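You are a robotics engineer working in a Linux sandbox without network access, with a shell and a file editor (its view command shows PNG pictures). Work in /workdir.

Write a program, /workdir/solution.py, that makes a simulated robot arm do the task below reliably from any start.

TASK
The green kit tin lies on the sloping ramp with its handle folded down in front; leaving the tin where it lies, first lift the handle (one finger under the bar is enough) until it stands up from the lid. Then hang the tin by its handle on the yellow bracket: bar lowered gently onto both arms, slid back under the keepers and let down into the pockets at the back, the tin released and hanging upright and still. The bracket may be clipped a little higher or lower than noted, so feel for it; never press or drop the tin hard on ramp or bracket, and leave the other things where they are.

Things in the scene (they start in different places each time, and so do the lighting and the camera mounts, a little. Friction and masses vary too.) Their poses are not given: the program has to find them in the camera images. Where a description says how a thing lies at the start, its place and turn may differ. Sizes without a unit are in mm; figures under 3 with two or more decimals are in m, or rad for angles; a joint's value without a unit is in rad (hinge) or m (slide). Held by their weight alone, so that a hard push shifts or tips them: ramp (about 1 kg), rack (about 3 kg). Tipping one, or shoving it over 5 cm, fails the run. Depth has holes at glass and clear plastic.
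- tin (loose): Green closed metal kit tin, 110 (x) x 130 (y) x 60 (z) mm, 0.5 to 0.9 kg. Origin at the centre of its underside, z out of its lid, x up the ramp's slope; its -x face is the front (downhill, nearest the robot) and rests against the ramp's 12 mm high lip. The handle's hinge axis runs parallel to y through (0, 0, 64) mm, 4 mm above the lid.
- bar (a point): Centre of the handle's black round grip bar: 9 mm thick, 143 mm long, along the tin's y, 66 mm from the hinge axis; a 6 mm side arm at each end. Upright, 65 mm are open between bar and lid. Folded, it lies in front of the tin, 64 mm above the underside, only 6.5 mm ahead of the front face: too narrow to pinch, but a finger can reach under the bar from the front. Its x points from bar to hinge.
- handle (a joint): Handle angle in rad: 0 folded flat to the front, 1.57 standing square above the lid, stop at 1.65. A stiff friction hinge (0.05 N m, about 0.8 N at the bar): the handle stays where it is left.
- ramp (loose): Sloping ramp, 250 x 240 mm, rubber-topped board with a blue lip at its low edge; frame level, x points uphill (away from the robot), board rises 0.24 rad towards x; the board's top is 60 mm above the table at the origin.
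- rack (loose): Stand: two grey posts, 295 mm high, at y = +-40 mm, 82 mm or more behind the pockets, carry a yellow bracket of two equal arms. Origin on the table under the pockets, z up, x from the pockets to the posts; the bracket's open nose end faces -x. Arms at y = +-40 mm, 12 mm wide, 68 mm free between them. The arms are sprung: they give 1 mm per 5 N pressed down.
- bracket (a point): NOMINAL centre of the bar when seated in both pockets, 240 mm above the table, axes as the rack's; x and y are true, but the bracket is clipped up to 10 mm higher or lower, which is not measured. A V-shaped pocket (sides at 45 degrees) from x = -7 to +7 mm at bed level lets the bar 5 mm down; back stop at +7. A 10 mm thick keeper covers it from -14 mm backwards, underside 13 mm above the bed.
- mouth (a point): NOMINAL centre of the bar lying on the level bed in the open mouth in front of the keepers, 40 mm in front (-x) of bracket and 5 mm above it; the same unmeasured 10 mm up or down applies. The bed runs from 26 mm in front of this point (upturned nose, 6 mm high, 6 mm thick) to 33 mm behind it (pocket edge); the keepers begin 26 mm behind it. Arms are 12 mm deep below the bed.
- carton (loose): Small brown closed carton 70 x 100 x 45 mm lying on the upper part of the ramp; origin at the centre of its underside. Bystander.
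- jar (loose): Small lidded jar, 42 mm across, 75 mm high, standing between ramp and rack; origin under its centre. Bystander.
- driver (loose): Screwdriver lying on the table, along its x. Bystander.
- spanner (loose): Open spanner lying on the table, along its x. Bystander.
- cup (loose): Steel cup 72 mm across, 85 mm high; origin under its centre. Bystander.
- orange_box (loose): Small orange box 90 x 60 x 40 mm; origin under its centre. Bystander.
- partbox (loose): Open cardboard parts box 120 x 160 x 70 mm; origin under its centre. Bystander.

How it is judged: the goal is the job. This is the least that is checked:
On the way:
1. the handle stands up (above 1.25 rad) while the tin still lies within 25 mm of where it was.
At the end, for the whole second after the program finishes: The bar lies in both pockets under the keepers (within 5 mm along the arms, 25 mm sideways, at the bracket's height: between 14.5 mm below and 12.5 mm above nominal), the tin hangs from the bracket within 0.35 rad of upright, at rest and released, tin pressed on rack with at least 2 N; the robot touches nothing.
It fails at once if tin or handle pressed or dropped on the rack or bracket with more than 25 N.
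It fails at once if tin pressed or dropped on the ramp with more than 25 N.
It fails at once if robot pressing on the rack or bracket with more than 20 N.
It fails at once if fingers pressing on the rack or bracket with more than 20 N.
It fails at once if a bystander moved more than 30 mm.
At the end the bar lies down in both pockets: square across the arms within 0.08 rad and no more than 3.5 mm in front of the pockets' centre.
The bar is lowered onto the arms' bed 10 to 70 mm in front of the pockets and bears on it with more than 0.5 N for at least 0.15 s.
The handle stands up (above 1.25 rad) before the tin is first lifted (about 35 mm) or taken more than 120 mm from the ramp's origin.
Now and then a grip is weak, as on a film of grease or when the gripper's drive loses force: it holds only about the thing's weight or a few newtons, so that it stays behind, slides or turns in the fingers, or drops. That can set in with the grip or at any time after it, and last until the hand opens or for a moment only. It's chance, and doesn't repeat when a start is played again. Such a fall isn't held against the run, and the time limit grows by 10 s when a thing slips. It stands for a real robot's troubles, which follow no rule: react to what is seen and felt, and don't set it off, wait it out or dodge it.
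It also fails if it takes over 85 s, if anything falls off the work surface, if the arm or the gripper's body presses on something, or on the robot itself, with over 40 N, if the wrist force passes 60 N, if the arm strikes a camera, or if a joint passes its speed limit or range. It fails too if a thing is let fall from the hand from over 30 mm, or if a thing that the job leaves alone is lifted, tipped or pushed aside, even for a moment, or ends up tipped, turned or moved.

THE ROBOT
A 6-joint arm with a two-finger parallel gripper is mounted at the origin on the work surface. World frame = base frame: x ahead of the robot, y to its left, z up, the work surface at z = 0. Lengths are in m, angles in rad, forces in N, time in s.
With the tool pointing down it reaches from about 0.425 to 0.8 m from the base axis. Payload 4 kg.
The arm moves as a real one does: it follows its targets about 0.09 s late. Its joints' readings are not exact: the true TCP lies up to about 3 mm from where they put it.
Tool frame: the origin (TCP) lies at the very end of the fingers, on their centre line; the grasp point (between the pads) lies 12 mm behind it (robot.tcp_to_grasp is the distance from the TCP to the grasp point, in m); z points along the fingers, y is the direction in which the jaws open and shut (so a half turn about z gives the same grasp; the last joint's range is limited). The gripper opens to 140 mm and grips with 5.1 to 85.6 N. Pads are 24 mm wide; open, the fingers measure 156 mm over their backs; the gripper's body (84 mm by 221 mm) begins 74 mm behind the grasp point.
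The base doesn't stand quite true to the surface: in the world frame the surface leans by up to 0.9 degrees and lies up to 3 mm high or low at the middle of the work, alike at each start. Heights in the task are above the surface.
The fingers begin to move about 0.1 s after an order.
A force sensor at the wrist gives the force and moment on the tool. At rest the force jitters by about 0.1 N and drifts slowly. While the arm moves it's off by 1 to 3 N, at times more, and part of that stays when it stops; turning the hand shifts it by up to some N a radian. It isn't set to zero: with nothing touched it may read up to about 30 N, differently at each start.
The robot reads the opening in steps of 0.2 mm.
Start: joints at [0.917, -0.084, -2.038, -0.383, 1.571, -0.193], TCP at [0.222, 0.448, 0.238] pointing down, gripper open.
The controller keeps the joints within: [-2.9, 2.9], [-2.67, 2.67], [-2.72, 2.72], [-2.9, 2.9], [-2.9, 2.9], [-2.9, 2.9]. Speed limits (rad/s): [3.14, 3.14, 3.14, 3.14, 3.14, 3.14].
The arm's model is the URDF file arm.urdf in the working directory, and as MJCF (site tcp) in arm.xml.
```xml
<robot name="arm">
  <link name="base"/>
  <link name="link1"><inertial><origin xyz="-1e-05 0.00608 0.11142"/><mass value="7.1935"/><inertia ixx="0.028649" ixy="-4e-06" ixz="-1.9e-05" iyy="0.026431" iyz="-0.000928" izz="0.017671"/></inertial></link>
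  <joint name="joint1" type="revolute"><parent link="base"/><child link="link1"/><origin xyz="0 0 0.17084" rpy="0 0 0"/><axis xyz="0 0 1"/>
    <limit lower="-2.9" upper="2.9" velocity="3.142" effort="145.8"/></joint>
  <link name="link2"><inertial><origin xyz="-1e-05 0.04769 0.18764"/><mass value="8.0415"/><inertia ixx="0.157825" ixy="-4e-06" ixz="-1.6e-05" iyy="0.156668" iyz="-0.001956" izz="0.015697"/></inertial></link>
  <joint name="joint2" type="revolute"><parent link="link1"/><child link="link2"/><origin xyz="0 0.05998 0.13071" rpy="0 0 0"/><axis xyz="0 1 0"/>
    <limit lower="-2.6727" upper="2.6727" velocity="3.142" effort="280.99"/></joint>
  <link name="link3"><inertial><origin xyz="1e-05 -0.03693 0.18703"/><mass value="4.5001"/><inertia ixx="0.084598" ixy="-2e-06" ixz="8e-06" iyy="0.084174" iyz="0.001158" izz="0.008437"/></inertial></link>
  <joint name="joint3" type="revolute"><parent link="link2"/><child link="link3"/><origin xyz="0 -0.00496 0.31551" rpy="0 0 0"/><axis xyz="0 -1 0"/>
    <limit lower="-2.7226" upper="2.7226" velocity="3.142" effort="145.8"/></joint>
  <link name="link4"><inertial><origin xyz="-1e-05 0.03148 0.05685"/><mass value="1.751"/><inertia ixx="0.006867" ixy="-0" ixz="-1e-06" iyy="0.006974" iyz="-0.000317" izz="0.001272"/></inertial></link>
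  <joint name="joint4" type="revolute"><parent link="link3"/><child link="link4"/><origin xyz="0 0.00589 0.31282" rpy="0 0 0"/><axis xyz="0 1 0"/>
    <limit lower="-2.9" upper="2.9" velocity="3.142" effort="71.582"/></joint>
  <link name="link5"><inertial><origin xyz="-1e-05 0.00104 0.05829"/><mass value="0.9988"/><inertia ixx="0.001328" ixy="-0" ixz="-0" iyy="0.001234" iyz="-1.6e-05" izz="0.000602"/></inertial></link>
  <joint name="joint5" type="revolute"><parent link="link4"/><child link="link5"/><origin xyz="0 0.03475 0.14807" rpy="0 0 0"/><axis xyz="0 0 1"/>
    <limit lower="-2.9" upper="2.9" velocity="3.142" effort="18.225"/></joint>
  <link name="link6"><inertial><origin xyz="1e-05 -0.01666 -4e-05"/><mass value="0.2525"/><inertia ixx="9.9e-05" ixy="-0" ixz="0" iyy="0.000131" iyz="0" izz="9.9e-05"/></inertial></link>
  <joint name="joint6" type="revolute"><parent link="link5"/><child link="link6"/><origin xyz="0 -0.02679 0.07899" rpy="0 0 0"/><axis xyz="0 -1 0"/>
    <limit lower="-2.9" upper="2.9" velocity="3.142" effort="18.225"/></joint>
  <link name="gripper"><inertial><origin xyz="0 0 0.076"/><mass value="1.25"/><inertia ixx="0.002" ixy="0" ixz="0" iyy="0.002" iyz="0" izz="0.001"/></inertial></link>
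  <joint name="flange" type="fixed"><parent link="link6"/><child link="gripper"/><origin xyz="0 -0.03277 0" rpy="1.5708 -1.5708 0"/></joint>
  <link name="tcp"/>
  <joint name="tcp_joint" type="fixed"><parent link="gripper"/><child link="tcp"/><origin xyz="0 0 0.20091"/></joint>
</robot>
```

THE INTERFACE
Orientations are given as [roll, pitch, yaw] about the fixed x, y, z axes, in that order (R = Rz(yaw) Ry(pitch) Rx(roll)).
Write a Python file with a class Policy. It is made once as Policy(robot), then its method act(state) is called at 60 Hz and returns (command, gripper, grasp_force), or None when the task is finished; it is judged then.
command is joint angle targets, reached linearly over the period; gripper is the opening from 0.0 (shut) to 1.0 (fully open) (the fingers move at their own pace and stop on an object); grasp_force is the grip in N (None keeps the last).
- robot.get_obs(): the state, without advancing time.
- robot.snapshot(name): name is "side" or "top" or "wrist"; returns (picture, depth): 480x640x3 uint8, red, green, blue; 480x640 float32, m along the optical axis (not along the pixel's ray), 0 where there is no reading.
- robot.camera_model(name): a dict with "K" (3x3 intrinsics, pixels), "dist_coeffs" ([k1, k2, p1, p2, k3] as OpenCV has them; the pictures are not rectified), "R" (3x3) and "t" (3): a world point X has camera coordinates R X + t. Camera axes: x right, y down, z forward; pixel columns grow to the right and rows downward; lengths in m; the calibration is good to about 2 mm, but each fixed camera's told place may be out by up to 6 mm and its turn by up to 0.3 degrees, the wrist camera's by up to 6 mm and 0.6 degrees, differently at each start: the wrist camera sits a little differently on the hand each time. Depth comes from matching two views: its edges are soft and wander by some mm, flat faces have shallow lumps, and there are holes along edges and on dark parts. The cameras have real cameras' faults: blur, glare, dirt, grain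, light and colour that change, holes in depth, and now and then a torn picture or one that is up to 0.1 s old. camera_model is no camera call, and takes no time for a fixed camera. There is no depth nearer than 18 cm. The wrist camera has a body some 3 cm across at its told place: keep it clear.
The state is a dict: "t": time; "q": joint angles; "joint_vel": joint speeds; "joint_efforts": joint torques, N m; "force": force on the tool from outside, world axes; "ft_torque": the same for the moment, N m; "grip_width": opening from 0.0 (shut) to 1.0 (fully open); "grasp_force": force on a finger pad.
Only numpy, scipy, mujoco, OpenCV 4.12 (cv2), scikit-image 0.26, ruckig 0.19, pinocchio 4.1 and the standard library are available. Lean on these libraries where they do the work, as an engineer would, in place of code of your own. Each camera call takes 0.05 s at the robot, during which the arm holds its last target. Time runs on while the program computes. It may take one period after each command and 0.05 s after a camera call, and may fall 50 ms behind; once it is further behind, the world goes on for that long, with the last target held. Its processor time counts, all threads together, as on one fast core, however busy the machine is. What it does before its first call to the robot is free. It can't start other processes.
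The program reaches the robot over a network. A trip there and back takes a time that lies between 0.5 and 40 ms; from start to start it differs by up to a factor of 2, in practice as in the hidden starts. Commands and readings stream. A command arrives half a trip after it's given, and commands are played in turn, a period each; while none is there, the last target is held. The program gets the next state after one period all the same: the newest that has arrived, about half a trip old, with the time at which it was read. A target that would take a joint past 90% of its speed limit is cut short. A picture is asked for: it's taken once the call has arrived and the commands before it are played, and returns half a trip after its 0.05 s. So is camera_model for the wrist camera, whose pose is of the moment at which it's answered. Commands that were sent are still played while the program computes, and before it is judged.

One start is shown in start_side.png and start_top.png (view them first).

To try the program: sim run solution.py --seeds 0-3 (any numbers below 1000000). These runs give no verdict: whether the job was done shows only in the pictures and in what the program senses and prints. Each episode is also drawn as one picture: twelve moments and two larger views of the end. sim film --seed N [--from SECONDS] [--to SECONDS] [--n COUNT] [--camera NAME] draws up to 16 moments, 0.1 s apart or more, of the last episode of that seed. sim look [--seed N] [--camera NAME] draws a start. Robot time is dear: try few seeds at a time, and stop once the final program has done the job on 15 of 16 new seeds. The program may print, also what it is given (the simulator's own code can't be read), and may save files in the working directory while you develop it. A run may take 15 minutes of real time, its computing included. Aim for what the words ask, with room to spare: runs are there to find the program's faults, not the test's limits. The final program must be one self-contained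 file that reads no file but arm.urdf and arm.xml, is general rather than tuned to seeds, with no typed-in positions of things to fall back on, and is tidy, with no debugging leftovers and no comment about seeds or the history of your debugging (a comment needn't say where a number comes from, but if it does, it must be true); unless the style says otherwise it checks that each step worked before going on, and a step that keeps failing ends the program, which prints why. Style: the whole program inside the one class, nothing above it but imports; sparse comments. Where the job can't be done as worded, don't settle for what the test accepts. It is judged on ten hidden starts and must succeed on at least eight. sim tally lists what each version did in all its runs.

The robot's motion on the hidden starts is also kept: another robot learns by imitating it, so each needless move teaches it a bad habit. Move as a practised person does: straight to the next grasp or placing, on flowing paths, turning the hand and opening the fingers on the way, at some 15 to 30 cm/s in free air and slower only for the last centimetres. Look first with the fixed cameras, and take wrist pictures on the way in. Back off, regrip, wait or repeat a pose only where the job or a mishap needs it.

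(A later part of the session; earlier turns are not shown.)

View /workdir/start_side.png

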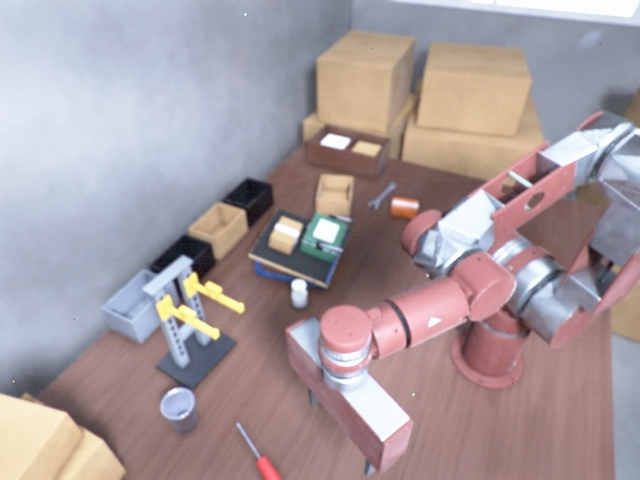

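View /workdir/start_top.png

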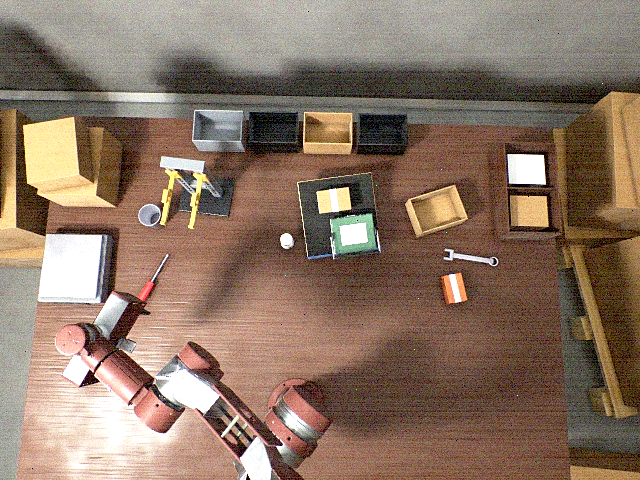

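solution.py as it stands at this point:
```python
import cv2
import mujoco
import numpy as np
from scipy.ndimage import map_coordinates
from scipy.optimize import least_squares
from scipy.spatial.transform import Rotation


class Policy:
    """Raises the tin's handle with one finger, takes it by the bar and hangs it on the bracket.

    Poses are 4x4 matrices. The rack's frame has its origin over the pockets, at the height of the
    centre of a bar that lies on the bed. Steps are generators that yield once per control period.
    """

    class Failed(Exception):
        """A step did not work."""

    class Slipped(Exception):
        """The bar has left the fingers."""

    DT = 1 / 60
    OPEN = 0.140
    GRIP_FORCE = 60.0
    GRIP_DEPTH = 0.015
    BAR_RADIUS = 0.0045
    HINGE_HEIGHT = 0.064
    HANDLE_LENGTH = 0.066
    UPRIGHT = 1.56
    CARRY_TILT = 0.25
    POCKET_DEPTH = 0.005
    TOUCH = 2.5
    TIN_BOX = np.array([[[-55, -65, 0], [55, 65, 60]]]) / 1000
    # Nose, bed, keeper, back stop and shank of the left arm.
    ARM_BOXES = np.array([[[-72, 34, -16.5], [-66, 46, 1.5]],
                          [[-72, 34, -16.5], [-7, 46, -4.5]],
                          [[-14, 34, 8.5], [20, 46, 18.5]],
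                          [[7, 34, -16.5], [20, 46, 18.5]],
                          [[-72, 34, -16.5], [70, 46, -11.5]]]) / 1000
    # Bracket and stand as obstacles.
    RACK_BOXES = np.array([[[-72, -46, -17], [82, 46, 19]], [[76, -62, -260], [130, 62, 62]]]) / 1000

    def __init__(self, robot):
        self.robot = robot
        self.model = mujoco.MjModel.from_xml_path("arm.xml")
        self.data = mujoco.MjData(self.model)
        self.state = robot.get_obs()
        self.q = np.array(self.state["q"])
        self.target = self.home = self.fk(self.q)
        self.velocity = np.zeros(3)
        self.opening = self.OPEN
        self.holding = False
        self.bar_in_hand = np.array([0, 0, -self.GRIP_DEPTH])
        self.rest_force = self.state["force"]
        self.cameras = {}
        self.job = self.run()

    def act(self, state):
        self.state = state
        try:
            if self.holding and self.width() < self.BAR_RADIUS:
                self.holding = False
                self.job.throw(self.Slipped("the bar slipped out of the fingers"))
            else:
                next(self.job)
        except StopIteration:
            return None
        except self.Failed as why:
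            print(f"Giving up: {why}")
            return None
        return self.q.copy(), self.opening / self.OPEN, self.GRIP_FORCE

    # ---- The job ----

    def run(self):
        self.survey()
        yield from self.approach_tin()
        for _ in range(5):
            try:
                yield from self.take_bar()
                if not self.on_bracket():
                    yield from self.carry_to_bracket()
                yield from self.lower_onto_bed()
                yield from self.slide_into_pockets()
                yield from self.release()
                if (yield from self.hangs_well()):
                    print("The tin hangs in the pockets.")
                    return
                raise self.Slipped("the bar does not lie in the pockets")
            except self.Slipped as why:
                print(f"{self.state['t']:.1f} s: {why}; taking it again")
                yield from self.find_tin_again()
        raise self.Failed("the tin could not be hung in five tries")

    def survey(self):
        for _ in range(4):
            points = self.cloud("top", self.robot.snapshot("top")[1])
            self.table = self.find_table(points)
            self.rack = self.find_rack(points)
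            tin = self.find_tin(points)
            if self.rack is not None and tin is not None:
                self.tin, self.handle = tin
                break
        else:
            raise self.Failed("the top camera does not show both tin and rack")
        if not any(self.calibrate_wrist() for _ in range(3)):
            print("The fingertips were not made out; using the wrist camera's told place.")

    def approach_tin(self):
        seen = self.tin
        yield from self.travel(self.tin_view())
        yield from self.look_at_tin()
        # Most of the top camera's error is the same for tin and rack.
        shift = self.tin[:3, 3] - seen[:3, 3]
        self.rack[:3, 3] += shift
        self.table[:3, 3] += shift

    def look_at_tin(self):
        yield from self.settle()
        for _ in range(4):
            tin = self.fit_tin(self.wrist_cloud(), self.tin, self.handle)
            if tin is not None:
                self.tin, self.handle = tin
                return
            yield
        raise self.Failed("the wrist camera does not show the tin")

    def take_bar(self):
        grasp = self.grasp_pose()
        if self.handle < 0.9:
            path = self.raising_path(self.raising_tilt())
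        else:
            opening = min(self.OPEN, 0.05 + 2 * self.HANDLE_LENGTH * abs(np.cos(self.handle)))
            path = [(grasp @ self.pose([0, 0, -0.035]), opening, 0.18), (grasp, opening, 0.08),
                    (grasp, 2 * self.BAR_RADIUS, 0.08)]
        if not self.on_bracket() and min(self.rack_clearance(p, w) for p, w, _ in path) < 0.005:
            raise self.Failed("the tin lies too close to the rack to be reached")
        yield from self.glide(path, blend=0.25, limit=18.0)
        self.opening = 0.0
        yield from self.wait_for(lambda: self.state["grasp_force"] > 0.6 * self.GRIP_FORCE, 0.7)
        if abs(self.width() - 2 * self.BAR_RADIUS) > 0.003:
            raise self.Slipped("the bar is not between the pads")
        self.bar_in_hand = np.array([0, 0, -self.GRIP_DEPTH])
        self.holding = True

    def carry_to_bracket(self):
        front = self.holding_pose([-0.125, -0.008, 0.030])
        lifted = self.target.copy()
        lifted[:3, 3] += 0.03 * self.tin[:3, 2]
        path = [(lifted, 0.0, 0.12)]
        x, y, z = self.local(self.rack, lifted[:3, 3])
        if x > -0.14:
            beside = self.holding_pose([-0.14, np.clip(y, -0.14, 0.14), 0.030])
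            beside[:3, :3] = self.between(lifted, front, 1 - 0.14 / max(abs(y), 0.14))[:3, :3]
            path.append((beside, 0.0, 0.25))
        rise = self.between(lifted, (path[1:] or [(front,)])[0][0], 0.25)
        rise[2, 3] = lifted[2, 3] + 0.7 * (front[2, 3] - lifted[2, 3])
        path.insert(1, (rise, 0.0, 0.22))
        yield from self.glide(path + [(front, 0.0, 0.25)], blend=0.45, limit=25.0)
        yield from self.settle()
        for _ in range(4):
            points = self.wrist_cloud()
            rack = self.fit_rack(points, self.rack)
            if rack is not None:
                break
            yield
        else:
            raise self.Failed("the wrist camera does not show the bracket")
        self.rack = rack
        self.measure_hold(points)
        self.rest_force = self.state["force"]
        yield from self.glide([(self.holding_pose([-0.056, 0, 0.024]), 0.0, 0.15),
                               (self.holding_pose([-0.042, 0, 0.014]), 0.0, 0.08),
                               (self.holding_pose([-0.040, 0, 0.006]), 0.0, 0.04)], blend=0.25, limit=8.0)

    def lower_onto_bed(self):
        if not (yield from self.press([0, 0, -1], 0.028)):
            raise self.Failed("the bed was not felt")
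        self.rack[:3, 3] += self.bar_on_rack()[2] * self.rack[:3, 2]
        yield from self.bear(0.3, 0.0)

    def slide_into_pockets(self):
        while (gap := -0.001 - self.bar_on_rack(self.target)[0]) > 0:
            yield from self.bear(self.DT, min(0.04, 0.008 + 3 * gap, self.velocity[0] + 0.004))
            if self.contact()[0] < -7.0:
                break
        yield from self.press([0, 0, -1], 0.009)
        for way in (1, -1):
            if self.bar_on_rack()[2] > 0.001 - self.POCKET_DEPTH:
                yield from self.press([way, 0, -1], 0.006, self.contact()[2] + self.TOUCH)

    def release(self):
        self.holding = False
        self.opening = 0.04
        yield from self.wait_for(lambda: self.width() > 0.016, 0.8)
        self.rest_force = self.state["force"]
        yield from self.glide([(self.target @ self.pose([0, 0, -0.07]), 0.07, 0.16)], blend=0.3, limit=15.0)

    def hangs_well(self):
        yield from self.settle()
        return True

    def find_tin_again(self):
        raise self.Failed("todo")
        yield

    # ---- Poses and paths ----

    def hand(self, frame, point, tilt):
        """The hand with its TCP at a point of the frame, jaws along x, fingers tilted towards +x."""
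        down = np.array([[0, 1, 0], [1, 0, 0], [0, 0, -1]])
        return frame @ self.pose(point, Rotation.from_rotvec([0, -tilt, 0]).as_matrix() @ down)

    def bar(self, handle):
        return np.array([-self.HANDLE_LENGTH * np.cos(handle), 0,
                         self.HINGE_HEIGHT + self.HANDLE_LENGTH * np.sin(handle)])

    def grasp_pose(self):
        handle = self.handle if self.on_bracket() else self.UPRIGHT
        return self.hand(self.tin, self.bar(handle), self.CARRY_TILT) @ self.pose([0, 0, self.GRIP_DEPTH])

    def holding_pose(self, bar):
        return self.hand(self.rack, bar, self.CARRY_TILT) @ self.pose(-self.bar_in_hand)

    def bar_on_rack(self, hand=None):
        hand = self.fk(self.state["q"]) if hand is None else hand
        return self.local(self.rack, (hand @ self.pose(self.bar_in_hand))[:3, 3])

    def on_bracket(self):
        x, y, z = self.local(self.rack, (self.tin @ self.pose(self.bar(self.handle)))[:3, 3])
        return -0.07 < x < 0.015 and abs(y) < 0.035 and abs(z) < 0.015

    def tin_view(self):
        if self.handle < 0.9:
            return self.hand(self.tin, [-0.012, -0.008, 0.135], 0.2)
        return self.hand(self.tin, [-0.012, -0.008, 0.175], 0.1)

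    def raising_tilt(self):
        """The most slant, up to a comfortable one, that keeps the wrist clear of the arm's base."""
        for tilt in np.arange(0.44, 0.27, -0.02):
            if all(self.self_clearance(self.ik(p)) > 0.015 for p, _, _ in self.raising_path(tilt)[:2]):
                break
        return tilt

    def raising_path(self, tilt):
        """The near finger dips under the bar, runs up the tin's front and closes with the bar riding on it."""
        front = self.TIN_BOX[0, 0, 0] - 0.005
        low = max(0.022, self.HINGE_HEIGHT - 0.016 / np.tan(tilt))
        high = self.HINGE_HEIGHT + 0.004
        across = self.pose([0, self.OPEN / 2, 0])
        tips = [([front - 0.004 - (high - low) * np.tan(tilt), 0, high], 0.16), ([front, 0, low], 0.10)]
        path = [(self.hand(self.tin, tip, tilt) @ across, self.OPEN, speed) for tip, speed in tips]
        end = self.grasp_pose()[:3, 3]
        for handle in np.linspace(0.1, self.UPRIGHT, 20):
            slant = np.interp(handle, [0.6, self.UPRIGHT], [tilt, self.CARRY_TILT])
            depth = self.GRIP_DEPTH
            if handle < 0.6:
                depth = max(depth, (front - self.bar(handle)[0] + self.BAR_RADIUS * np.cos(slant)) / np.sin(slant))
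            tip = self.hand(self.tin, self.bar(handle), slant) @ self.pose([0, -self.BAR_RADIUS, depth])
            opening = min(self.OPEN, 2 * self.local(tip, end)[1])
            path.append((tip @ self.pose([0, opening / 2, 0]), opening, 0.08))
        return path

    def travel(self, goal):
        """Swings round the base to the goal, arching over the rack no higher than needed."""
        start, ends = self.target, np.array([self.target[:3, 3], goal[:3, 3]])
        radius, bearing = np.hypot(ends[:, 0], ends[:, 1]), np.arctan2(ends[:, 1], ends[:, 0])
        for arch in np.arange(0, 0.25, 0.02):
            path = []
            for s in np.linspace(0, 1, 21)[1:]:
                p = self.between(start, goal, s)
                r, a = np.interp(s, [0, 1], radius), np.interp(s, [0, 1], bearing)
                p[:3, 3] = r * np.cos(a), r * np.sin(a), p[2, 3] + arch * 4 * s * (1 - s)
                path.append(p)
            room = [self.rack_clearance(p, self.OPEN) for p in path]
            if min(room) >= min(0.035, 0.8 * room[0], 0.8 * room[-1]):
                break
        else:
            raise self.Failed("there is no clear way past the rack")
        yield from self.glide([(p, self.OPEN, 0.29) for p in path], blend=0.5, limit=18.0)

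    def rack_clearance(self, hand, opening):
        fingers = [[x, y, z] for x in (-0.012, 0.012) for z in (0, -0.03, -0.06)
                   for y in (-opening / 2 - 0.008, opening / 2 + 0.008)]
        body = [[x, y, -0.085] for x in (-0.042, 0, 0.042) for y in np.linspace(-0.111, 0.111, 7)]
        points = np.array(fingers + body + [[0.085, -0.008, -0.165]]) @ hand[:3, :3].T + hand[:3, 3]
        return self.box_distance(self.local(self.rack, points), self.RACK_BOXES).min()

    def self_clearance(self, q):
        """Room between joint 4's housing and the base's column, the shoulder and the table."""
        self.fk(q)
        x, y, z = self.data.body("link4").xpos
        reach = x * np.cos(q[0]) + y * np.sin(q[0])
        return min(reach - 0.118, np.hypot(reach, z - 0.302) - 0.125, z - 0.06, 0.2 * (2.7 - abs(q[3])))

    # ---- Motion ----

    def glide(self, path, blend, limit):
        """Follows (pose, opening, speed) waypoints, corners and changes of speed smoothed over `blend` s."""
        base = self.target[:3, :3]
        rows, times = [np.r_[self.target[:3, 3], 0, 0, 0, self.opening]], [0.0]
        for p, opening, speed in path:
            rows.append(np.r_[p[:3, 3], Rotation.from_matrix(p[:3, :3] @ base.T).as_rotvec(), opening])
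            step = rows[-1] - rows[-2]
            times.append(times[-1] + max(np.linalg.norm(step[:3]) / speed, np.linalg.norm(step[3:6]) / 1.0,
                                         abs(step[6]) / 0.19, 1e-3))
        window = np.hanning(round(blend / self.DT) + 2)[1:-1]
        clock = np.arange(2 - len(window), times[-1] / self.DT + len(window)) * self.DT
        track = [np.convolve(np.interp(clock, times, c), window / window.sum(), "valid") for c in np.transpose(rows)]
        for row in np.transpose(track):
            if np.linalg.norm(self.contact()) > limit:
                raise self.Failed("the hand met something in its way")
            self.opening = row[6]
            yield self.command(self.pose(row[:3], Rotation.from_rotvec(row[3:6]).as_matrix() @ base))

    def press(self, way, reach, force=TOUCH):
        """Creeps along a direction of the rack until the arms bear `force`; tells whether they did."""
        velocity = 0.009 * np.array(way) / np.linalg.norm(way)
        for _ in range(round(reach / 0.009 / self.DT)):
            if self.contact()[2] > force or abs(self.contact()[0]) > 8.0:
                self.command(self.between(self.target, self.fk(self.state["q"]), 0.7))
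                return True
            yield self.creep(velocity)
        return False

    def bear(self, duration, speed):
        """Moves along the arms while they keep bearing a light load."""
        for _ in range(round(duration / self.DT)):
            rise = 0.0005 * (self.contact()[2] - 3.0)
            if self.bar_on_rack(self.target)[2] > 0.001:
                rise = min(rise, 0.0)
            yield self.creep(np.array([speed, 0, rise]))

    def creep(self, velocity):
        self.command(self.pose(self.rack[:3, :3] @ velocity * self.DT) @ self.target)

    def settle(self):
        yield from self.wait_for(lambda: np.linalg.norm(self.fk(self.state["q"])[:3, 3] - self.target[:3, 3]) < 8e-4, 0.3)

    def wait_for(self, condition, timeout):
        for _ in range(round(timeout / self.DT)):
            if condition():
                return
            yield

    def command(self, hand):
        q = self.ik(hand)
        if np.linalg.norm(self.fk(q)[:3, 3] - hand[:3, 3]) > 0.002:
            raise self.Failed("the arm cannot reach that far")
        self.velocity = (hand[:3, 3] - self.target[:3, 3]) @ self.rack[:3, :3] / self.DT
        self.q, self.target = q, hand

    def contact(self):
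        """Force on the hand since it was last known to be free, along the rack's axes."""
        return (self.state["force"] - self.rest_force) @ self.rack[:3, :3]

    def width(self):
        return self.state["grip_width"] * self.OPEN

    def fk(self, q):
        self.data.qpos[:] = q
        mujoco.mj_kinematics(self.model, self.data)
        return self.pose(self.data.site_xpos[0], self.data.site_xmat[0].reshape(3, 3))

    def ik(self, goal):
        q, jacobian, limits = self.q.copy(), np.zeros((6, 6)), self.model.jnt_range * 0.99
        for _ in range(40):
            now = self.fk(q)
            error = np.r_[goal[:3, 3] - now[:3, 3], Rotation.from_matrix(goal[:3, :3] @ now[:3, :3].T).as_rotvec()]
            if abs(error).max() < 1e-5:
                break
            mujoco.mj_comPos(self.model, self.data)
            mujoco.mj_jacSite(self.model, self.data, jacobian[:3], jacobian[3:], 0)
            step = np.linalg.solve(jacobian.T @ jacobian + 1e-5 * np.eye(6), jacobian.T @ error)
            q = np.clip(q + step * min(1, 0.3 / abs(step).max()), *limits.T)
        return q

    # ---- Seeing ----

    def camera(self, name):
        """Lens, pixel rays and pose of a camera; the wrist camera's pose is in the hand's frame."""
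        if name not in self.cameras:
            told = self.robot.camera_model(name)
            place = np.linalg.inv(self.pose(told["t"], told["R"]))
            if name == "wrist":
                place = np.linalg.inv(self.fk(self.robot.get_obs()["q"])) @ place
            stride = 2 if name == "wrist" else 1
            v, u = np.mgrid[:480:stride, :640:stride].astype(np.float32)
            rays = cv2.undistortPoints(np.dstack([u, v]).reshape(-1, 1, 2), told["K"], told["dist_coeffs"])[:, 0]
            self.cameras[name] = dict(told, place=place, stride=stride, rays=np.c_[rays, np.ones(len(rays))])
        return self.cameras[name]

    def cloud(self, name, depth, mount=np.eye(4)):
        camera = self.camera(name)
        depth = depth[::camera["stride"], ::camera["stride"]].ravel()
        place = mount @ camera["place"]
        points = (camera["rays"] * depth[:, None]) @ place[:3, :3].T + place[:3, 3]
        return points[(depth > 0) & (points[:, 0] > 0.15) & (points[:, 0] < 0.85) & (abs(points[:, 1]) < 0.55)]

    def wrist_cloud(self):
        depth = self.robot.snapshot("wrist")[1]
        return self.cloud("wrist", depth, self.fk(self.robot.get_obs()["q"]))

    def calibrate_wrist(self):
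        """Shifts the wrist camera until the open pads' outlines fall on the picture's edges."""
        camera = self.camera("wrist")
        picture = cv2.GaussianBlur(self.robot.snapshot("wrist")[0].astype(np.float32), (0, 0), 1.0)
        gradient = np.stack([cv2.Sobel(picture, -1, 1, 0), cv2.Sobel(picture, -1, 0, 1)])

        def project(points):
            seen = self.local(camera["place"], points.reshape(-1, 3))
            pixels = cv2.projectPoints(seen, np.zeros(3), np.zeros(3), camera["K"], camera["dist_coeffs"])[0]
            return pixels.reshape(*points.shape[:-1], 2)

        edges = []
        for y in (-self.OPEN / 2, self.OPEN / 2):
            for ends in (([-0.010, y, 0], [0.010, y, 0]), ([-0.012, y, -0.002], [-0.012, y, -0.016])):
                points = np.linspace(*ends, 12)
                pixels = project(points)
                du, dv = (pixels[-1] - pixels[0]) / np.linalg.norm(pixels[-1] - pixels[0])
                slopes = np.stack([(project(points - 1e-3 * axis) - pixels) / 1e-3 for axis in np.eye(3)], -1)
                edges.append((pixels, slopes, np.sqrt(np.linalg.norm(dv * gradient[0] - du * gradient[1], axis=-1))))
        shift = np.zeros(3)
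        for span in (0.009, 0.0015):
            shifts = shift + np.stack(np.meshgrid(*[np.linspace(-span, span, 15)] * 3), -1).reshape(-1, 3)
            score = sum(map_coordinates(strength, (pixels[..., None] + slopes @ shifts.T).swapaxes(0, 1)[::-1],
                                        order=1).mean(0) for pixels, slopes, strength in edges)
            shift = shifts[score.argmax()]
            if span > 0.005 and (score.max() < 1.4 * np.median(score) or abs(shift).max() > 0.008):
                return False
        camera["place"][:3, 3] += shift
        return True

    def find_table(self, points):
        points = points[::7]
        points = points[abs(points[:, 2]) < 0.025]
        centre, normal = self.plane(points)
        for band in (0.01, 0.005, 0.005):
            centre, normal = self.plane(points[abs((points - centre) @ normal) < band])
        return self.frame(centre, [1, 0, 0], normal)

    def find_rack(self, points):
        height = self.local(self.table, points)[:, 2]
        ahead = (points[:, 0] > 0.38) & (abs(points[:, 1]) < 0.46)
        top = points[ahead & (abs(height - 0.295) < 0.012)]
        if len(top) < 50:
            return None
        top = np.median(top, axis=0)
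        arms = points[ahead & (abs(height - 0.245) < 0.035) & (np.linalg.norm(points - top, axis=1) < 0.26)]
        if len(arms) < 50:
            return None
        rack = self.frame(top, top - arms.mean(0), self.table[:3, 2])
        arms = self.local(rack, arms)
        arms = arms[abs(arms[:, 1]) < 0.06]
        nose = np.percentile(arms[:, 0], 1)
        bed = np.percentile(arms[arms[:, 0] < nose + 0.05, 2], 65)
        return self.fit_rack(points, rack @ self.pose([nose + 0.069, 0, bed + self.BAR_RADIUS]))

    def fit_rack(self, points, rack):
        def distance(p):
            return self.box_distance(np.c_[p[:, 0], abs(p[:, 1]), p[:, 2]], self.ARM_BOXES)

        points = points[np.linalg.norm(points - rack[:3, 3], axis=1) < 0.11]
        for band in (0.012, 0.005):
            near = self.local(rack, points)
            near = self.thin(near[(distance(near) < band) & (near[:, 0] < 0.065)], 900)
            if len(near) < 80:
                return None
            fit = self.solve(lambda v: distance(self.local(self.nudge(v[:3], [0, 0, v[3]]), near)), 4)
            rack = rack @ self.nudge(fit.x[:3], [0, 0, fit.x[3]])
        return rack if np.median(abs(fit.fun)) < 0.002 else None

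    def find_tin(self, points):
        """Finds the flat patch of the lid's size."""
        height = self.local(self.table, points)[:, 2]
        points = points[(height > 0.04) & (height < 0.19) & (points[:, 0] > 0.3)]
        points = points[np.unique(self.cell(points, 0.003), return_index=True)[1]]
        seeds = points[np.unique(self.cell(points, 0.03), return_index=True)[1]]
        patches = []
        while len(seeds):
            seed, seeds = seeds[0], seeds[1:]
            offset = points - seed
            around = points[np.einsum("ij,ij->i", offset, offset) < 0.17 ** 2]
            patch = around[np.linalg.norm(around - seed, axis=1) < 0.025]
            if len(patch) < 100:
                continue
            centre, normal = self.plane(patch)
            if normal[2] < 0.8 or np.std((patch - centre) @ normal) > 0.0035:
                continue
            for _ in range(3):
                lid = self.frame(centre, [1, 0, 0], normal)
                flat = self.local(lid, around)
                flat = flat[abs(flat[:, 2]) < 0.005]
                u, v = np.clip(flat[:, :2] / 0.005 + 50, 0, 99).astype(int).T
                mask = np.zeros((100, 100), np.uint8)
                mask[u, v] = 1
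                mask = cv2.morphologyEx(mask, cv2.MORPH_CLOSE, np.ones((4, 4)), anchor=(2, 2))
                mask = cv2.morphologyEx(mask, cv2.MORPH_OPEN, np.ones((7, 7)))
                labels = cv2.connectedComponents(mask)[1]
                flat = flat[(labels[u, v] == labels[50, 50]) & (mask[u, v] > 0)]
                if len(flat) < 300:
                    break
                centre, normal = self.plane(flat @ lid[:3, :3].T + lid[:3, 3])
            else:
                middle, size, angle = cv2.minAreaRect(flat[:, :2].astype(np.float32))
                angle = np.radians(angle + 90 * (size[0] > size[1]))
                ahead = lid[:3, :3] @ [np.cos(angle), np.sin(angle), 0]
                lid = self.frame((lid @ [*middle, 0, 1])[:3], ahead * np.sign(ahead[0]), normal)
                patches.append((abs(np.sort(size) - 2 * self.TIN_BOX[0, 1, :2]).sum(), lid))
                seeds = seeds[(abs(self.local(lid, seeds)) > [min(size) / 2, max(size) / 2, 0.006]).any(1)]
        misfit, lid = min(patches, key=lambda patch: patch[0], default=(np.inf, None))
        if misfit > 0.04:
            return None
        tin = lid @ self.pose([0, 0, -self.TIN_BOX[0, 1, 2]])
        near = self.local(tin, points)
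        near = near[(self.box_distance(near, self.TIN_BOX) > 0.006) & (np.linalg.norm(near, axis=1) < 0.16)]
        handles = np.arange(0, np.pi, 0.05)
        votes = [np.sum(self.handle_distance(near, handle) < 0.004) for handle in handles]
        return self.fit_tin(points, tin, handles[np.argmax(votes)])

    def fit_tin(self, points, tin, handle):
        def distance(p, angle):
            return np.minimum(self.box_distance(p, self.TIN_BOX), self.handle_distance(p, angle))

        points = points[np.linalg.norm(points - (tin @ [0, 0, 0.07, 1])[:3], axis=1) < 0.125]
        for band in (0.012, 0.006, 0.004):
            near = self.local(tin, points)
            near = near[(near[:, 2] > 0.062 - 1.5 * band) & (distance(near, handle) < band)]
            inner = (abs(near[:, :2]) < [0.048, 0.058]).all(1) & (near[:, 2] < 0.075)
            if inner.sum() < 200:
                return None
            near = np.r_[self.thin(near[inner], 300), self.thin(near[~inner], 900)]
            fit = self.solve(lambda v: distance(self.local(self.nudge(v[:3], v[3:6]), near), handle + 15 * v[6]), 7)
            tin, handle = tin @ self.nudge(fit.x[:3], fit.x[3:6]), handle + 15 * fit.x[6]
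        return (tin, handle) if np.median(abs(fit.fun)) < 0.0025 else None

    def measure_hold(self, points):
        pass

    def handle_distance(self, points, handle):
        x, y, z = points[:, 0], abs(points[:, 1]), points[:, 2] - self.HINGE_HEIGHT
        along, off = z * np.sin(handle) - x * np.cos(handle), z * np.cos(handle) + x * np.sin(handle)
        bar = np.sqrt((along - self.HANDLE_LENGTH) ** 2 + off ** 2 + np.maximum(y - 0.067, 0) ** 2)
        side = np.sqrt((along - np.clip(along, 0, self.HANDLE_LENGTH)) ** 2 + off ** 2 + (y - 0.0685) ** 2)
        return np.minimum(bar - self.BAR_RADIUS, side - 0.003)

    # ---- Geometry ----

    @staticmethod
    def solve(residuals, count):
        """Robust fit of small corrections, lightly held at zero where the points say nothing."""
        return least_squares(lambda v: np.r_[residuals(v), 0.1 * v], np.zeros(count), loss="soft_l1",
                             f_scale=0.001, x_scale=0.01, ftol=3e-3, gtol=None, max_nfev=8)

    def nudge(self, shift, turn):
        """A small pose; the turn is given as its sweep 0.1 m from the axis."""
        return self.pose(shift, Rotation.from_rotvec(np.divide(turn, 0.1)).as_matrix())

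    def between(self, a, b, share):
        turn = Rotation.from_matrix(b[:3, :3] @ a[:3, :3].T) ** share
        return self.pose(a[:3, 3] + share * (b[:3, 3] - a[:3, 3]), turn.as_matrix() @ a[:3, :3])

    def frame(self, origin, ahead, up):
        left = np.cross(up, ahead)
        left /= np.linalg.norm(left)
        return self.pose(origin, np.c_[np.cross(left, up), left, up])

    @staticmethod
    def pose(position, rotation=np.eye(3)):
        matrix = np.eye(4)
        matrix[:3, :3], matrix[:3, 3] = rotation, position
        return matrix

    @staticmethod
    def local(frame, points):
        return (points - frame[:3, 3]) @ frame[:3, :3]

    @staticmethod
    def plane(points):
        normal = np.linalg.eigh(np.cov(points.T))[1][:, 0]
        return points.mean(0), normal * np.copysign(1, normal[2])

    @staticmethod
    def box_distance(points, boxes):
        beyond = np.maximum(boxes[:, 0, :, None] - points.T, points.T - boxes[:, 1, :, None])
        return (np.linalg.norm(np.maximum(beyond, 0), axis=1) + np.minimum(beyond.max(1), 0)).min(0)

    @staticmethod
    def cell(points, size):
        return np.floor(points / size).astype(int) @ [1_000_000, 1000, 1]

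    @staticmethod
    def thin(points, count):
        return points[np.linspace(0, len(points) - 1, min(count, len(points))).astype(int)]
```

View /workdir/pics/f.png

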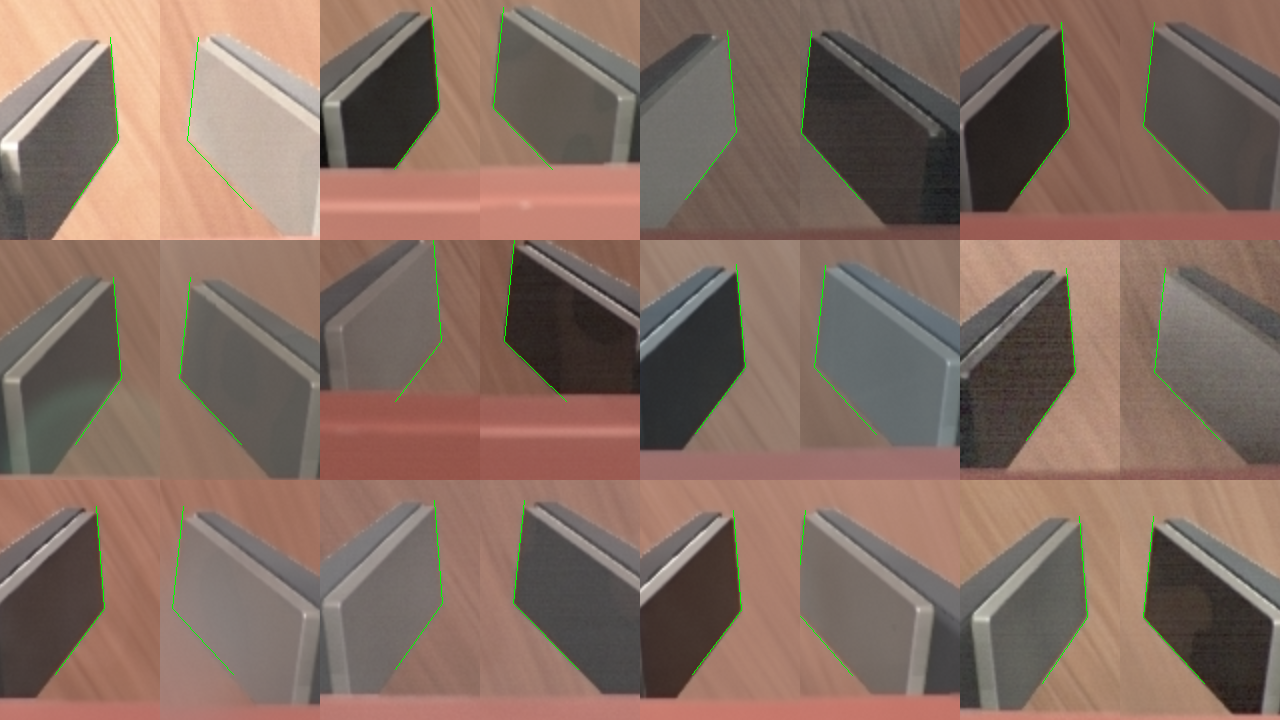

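```bash
cd /workdir; cat > ed1.py <<'E'
s=open('solution.py').read()
def rep(a,b):
    global s
    assert s.count(a)==1,(a,s.count(a)); s=s.replace(a,b)
def block(a,b,new):
    global s
    i=s.index(a);j=s.index(b,i);s=s[:i]+new+s[j:]
rep('''            points = self.cloud("top", self.robot.snapshot("top")[1])
''','''            points, green = self.look("top")
''')
rep("tin = self.find_tin(points)\n","tin = self.find_tin(points, green)\n")
rep('self.fit_tin(self.wrist_cloud(), self.tin','self.fit_tin(self.look("wrist")[0], self.tin')
rep('points = self.wrist_cloud()','points = self.look("wrist")[0]')
block('    def cloud(','    def calibrate_wrist','''    def look(self, name):
        """The work area's points in the world frame, and how green each one is."""
        camera = self.camera(name)
        picture, depth = (image[::camera["stride"], ::camera["stride"]] for image in self.robot.snapshot(name))
        place = camera["place"]
        if name == "wrist":
            place = self.fk(self.robot.get_obs()["q"]) @ place
        points = (camera["rays"] * depth.reshape(-1, 1)) @ place[:3, :3].T + place[:3, 3]
        green = (picture[..., 1].astype(float) - picture[..., 0]).ravel() / 255
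        keep = (depth.ravel() > 0) & (points[:, 0] > 0.15) & (points[:, 0] < 0.85) & (abs(points[:, 1]) < 0.55)
        return points[keep], green[keep]

''')
block('    def find_tin(','    def fit_tin','''    def find_tin(self, points, green):
        """Finds the greenest flat patch of the lid's size, then how the tin and its handle lie."""
        height = self.local(self.table, points)[:, 2]
        keep = np.flatnonzero((height > 0.04) & (height < 0.22) & (points[:, 0] > 0.25))
        keep = keep[self.one_per_cell(points[keep], 0.003)]
        points, green = points[keep], green[keep]
        seeds = points[self.one_per_cell(points, 0.03)]
        patches = []
        while len(seeds):
            patch, seeds = self.flat_patch(points, seeds[0]), seeds[1:]
            if patch is not None:
                lid, size = patch
                half = np.r_[size / 2, 0.006]
                inside = (abs(self.local(lid, points)) < half).all(1)
                misfit = abs(size - 2 * self.TIN_BOX[0, 1, :2]).sum()
                if misfit < 0.05:
                    patches.append((misfit - green[inside].mean(), lid))
                seeds = seeds[(abs(self.local(lid, seeds)) > half).any(1)]
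        if not patches:
            return None
        lid = min(patches, key=lambda patch: patch[0])[1]
        around = points[np.linalg.norm(points - lid[:3, 3], axis=1) < 0.12]
        guesses = []
        for ahead in lid[:3, :2].T:
            for shift in (-0.008, 0, 0.008):
                tin = self.frame(lid[:3, 3], ahead * np.sign(ahead[0]), lid[:3, 2]) @ self.pose([shift, 0, -0.06])
                near = self.local(tin, around)
                near = near[near[:, 2] > 0.054]
                rest = near[self.box_distance(near, self.TIN_BOX) > 0.004]
                guesses += [(np.sum(self.handle_distance(rest, handle) < 0.004) - len(rest), tin, handle)
                            for handle in np.linspace(0, np.pi, 41)]
        return self.fit_tin(points, *max(guesses, key=lambda guess: guess[0])[1:])

    def flat_patch(self, points, seed):
        """Pose and size (short side along x) of the rectangle round the flat face that holds the seed."""
        distance = np.linalg.norm(points - seed, axis=1)
        around, patch = points[distance < 0.17], points[distance < 0.025]
        if len(patch) < 100:
            return None
        centre, normal = self.plane(patch)
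        if normal[2] < 0.8 or np.std((patch - centre) @ normal) > 0.0035:
            return None
        for _ in range(3):
            face = self.frame(centre, [1, 0, 0], normal)
            flat = self.local(face, around)
            flat = flat[abs(flat[:, 2]) < 0.005]
            u, v = np.clip(flat[:, :2] / 0.005 + 50, 0, 99).astype(int).T
            mask = np.zeros((100, 100), np.uint8)
            mask[u, v] = 1
            mask = cv2.morphologyEx(mask, cv2.MORPH_CLOSE, np.ones((5, 5), np.uint8))
            mask = cv2.morphologyEx(mask, cv2.MORPH_OPEN, np.ones((7, 7), np.uint8))
            labels = cv2.connectedComponents(mask)[1]
            flat = flat[(labels[u, v] == labels[50, 50]) & (mask[u, v] > 0)]
            if len(flat) < 300:
                return None
            centre, normal = self.plane(flat @ face[:3, :3].T + face[:3, 3])
        middle, size, angle = cv2.minAreaRect(flat[:, :2].astype(np.float32))
        angle = np.radians(angle + 90 * (size[0] > size[1]))
        ahead = face[:3, :3] @ [np.cos(angle), np.sin(angle), 0]
        return self.frame((face @ [*middle, 0, 1])[:3], ahead, normal), np.sort(size)

''')
block('    def cell(','    @staticmethod\n    def thin','''    def one_per_cell(points, size):
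        return np.unique(np.floor(points / size).astype(int) @ [1_000_000, 1000, 1], return_index=True)[1]

''')
rep('''        return min(reach - 0.118, np.hypot(reach, z - 0.302) - 0.125, z - 0.06, 0.2 * (2.7 - abs(q[3])))''',
'''        column = np.hypot(reach, max(z - 0.302, 0)) - 0.118
        return min(column, np.hypot(reach, z - 0.302) - 0.135, z - 0.06, 0.2 * (2.7 - abs(q[3])))''')
rep("for band in (0.012, 0.005):\n","for band in (0.02, 0.01, 0.005):\n")
rep("[-0.125, -0.008, 0.030]","[-0.110, -0.008, 0.028]")
rep("if x > -0.14:","if x > -0.125:")
rep("[-0.14, np.clip(y, -0.14, 0.14), 0.030]","[-0.125, np.clip(y, -0.14, 0.14), 0.028]")
open('solution.py','w').write(s)
E
python ed1.py; sed -i 's/-.125,0,.03/-.11,0,.028/' off.py; OMP_NUM_THREADS=1 python off.py
cat > mkdev.py <<'E'
s=open('/workdir/solution.py').read()
s+='''

import pickle, os, time
Base=Policy
class Rec:
    def __init__(s,r): s.r=r;s.pics=[];s.models={}
    def get_obs(s): return s.r.get_obs()
    def camera_model(s,n): s.models[n]=(s.r.camera_model(n),s.r.get_obs());return s.models[n][0]
    def snapshot(s,n):
        a=s.r.snapshot(n);s.pics.append((n,a,s.r.get_obs()));return a
def show(T): return np.r_[(T[:3,3]*1000).round(1),Rotation.from_matrix(T[:3,:3]).as_euler('xyz').round(3)].tolist()
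class Policy(Base):
    def __init__(s,r):
        s.log=[];s.ph='';s.ev=[];Base.__init__(s,Rec(r));s.id='%.0f'%(abs(s.state['force']).sum()*1e4)
    def act(s,st):
        o=Base.act(s,st)
        s.log.append((st,s.q.copy(),s.opening,s.ph,s.contact() if hasattr(s,'rack') and s.rack is not None else np.zeros(3),s.rack.copy() if getattr(s,'rack',None) is not None else None,s.bar_in_hand.copy()))
        if o is None:
            print('ID',s.id);pickle.dump((s.log,s.robot.pics,s.robot.models,s.ev),open('/workdir/data/r%s.pkl'%s.id,'wb'))
        return o
    def fit_tin(s,p,T,h,*a,**k):
        o=Base.fit_tin(s,p,T,h,*a,**k);s.ev.append(('tin',len(s.robot.pics)-1,T.copy(),h,o))
        print(' tin',None if o is None else (show(o[0]),round(float(o[1]),2)));return o
    def fit_rack(s,p,T):
        o=Base.fit_rack(s,p,T);s.ev.append(('rack',len(s.robot.pics)-1,T.copy(),None if o is None else o.copy()))
        print(' rack',None if o is None else show(o),'moved',None if o is None else (s.local(T,o[:3,3])*1e3).round(1));return o
def wrap(n):
    f=getattr(Base,n)
    def g(s,*a):
        s.ph=n;r=yield from f(s,*a)
        print('%.2f %s bar'%(s.state['t'],n),(s.bar_on_rack()*1e3).round(1),'F',s.contact().round(1),'w %.1f g %.0f'%(s.width()*1e3,s.state['grasp_force']),'hold',(s.bar_in_hand*1e3).round(1) if n[0]=='c' else '','' if r is None else r);return r
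    setattr(Policy,n,g)
for n in 'approach_tin take_bar carry_to_bracket lower_onto_bed slide_into_pockets release hangs_well find_tin_again'.split(): wrap(n)
'''
open('/workdir/dev.py','w').write(s)
E
```

```text
0 0.38 [572.463 349.757  53.901  -0.012  -0.266  -0.103] 0.01 [ 544.159 -250.922  250.475    0.135] [ 4.1 -1.9  2.4] tilt 0.44 clr 0.193 0.161 0.157
0 0.33 [571.572 348.252  54.219  -0.013  -0.265  -0.138] -0.00 [ 545.182 -251.108  250.767    0.112] [ 4.1 -1.9  2.4] tilt 0.44 clr 0.196 0.165 0.155
1 0.33 [536.402 368.521  45.273  -0.008  -0.23    0.119] -0.00 [ 601.217 -189.908  233.111   -0.116] [-0.9 -0.6 -3.9] tilt 0.44 clr 0.166 0.141 0.139
1 0.31 [537.532 367.654  44.988  -0.011  -0.245   0.099] -0.00 [ 602.928 -187.285  232.322   -0.091] [-0.9 -0.6 -3.9] tilt 0.44 clr 0.165 0.138 0.140
2 0.36 [ 565.554 -151.685   42.181    0.035   -0.267    0.137] -0.05 [547.239 340.816 239.525  -0.057] [3.  3.4 0.9] tilt 0.44 clr 0.091 0.072 0.185
2 0.31 [ 565.14  -152.206   41.897    0.041   -0.27     0.113] -0.07 [547.983 338.626 239.1    -0.052] [3.  3.4 0.9] tilt 0.44 clr 0.089 0.072 0.183
3 0.31 [ 528.048 -249.505   46.384   -0.003   -0.241   -0.025] -0.05 [647.367 162.439 246.543  -0.076] [ 0.4 -0.4  3.2] tilt 0.44 clr 0.093 0.069 0.182
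3 0.29 [ 525.543 -253.83    44.875   -0.009   -0.263   -0.113] -0.01 [648.433 164.602 246.328  -0.16 ] [ 0.4 -0.4  3.2] tilt 0.44 clr 0.079 0.066 0.189
4 0.39 [560.26  319.936  56.666   0.01   -0.241   0.017] -0.05 [ 600.162 -216.774  250.558   -0.169] [ 4.9 -1.5 -0.6] tilt 0.44 clr 0.156 0.138 0.153
4 0.35 [560.527 317.959  56.702   0.034  -0.26    0.031] -0.05 [ 601.218 -218.873  251.901   -0.196] [ 4.9 -1.5 -0.6] tilt 0.44 clr 0.145 0.121 0.154
5 0.33 [ 519.336 -124.493   44.005    0.008   -0.262    0.024] -0.05 [615.158 144.63  232.854  -0.2  ] [-3.6 -1.9 -1.5] tilt 0.40 clr 0.026 0.017 0.151
5 0.35 [ 506.647 -124.656   41.409    0.021   -0.243   -0.014] 3.20 [614.656 141.473 233.851  -0.157] [-3.6 -1.9 -1.5] tilt 0.34 clr 0.049 0.015 0.147
6 0.36 [ 569.473 -140.476   47.837   -0.001   -0.253    0.002] -0.06 [590.535 168.087 248.792   0.198] [1.3 1.1 1.9] tilt 0.44 clr 0.081 0.069 0.125
6 0.33 [ 570.223 -141.364   48.315    0.007   -0.248   -0.028] -0.08 [588.159 169.742 247.853   0.125] [1.3 1.1 1.9] tilt 0.44 clr 0.084 0.071 0.124
7 0.34 [470.988 217.999  49.591  -0.025  -0.235   0.193] -0.08 [ 593.536 -166.615  249.388   -0.063] [ 1.1 -2.1  4.9] tilt 0.44 clr 0.020 0.017 0.136
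7 0.31 [470.709 217.335  48.88   -0.028  -0.214   0.196] -0.07 [ 595.845 -165.81   248.651   -0.066] [ 1.1 -2.1  4.9] tilt 0.44 clr 0.026 0.021 0.137
8 0.37 [579.608 237.659  51.984   0.012  -0.242   0.131] -0.00 [ 640.277 -300.209  250.159   -0.028] [1.7 1.3 1.5] tilt 0.44 clr 0.124 0.096 0.230
8 0.31 [575.712 236.69   51.523  -0.011  -0.241   0.189] 0.03 [ 639.429 -299.288  248.088   -0.101] [1.7 1.3 1.5] tilt 0.44 clr 0.121 0.093 0.222
9 0.32 [ 520.088 -152.55    45.73     0.002   -0.26     0.276] -0.03 [558.697 106.084 234.082   0.155] [ 0.2 -3.   2.1] tilt 0.44 clr 0.060 0.027 0.080
9 0.32 [ 523.812 -154.09    46.24     0.007   -0.246    0.274] -0.01 [558.047 105.14  231.509   0.166] [ 0.2 -3.   2.1] tilt 0.44 clr 0.069 0.033 0.078
10 0.32 [610.39  236.119  52.434  -0.011  -0.247  -0.144] -0.04 [ 595.174 -226.956  237.725    0.162] [ 3.9  3.4 -2.4] tilt 0.44 clr 0.169 0.145 0.175
10 0.29 [605.088 236.375  50.492  -0.006  -0.28   -0.139] -0.01 [ 597.377 -226.44   238.616    0.146] [ 3.9  3.4 -2.4] tilt 0.44 clr 0.155 0.126 0.176
11 0.36 [533.123 276.363  48.853   0.005  -0.25   -0.332] -0.13 [ 483.828 -129.574  245.402   -0.207] [ 5.1 -2.6 -1.5] tilt 0.44 clr 0.139 0.140 0.048
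11 0.37 [533.201 280.527  49.076  -0.018  -0.239  -0.196] -0.07 [ 483.851 -131.927  245.199   -0.159] [ 5.1 -2.6 -1.5] tilt 0.44 clr 0.135 0.134 0.050
```

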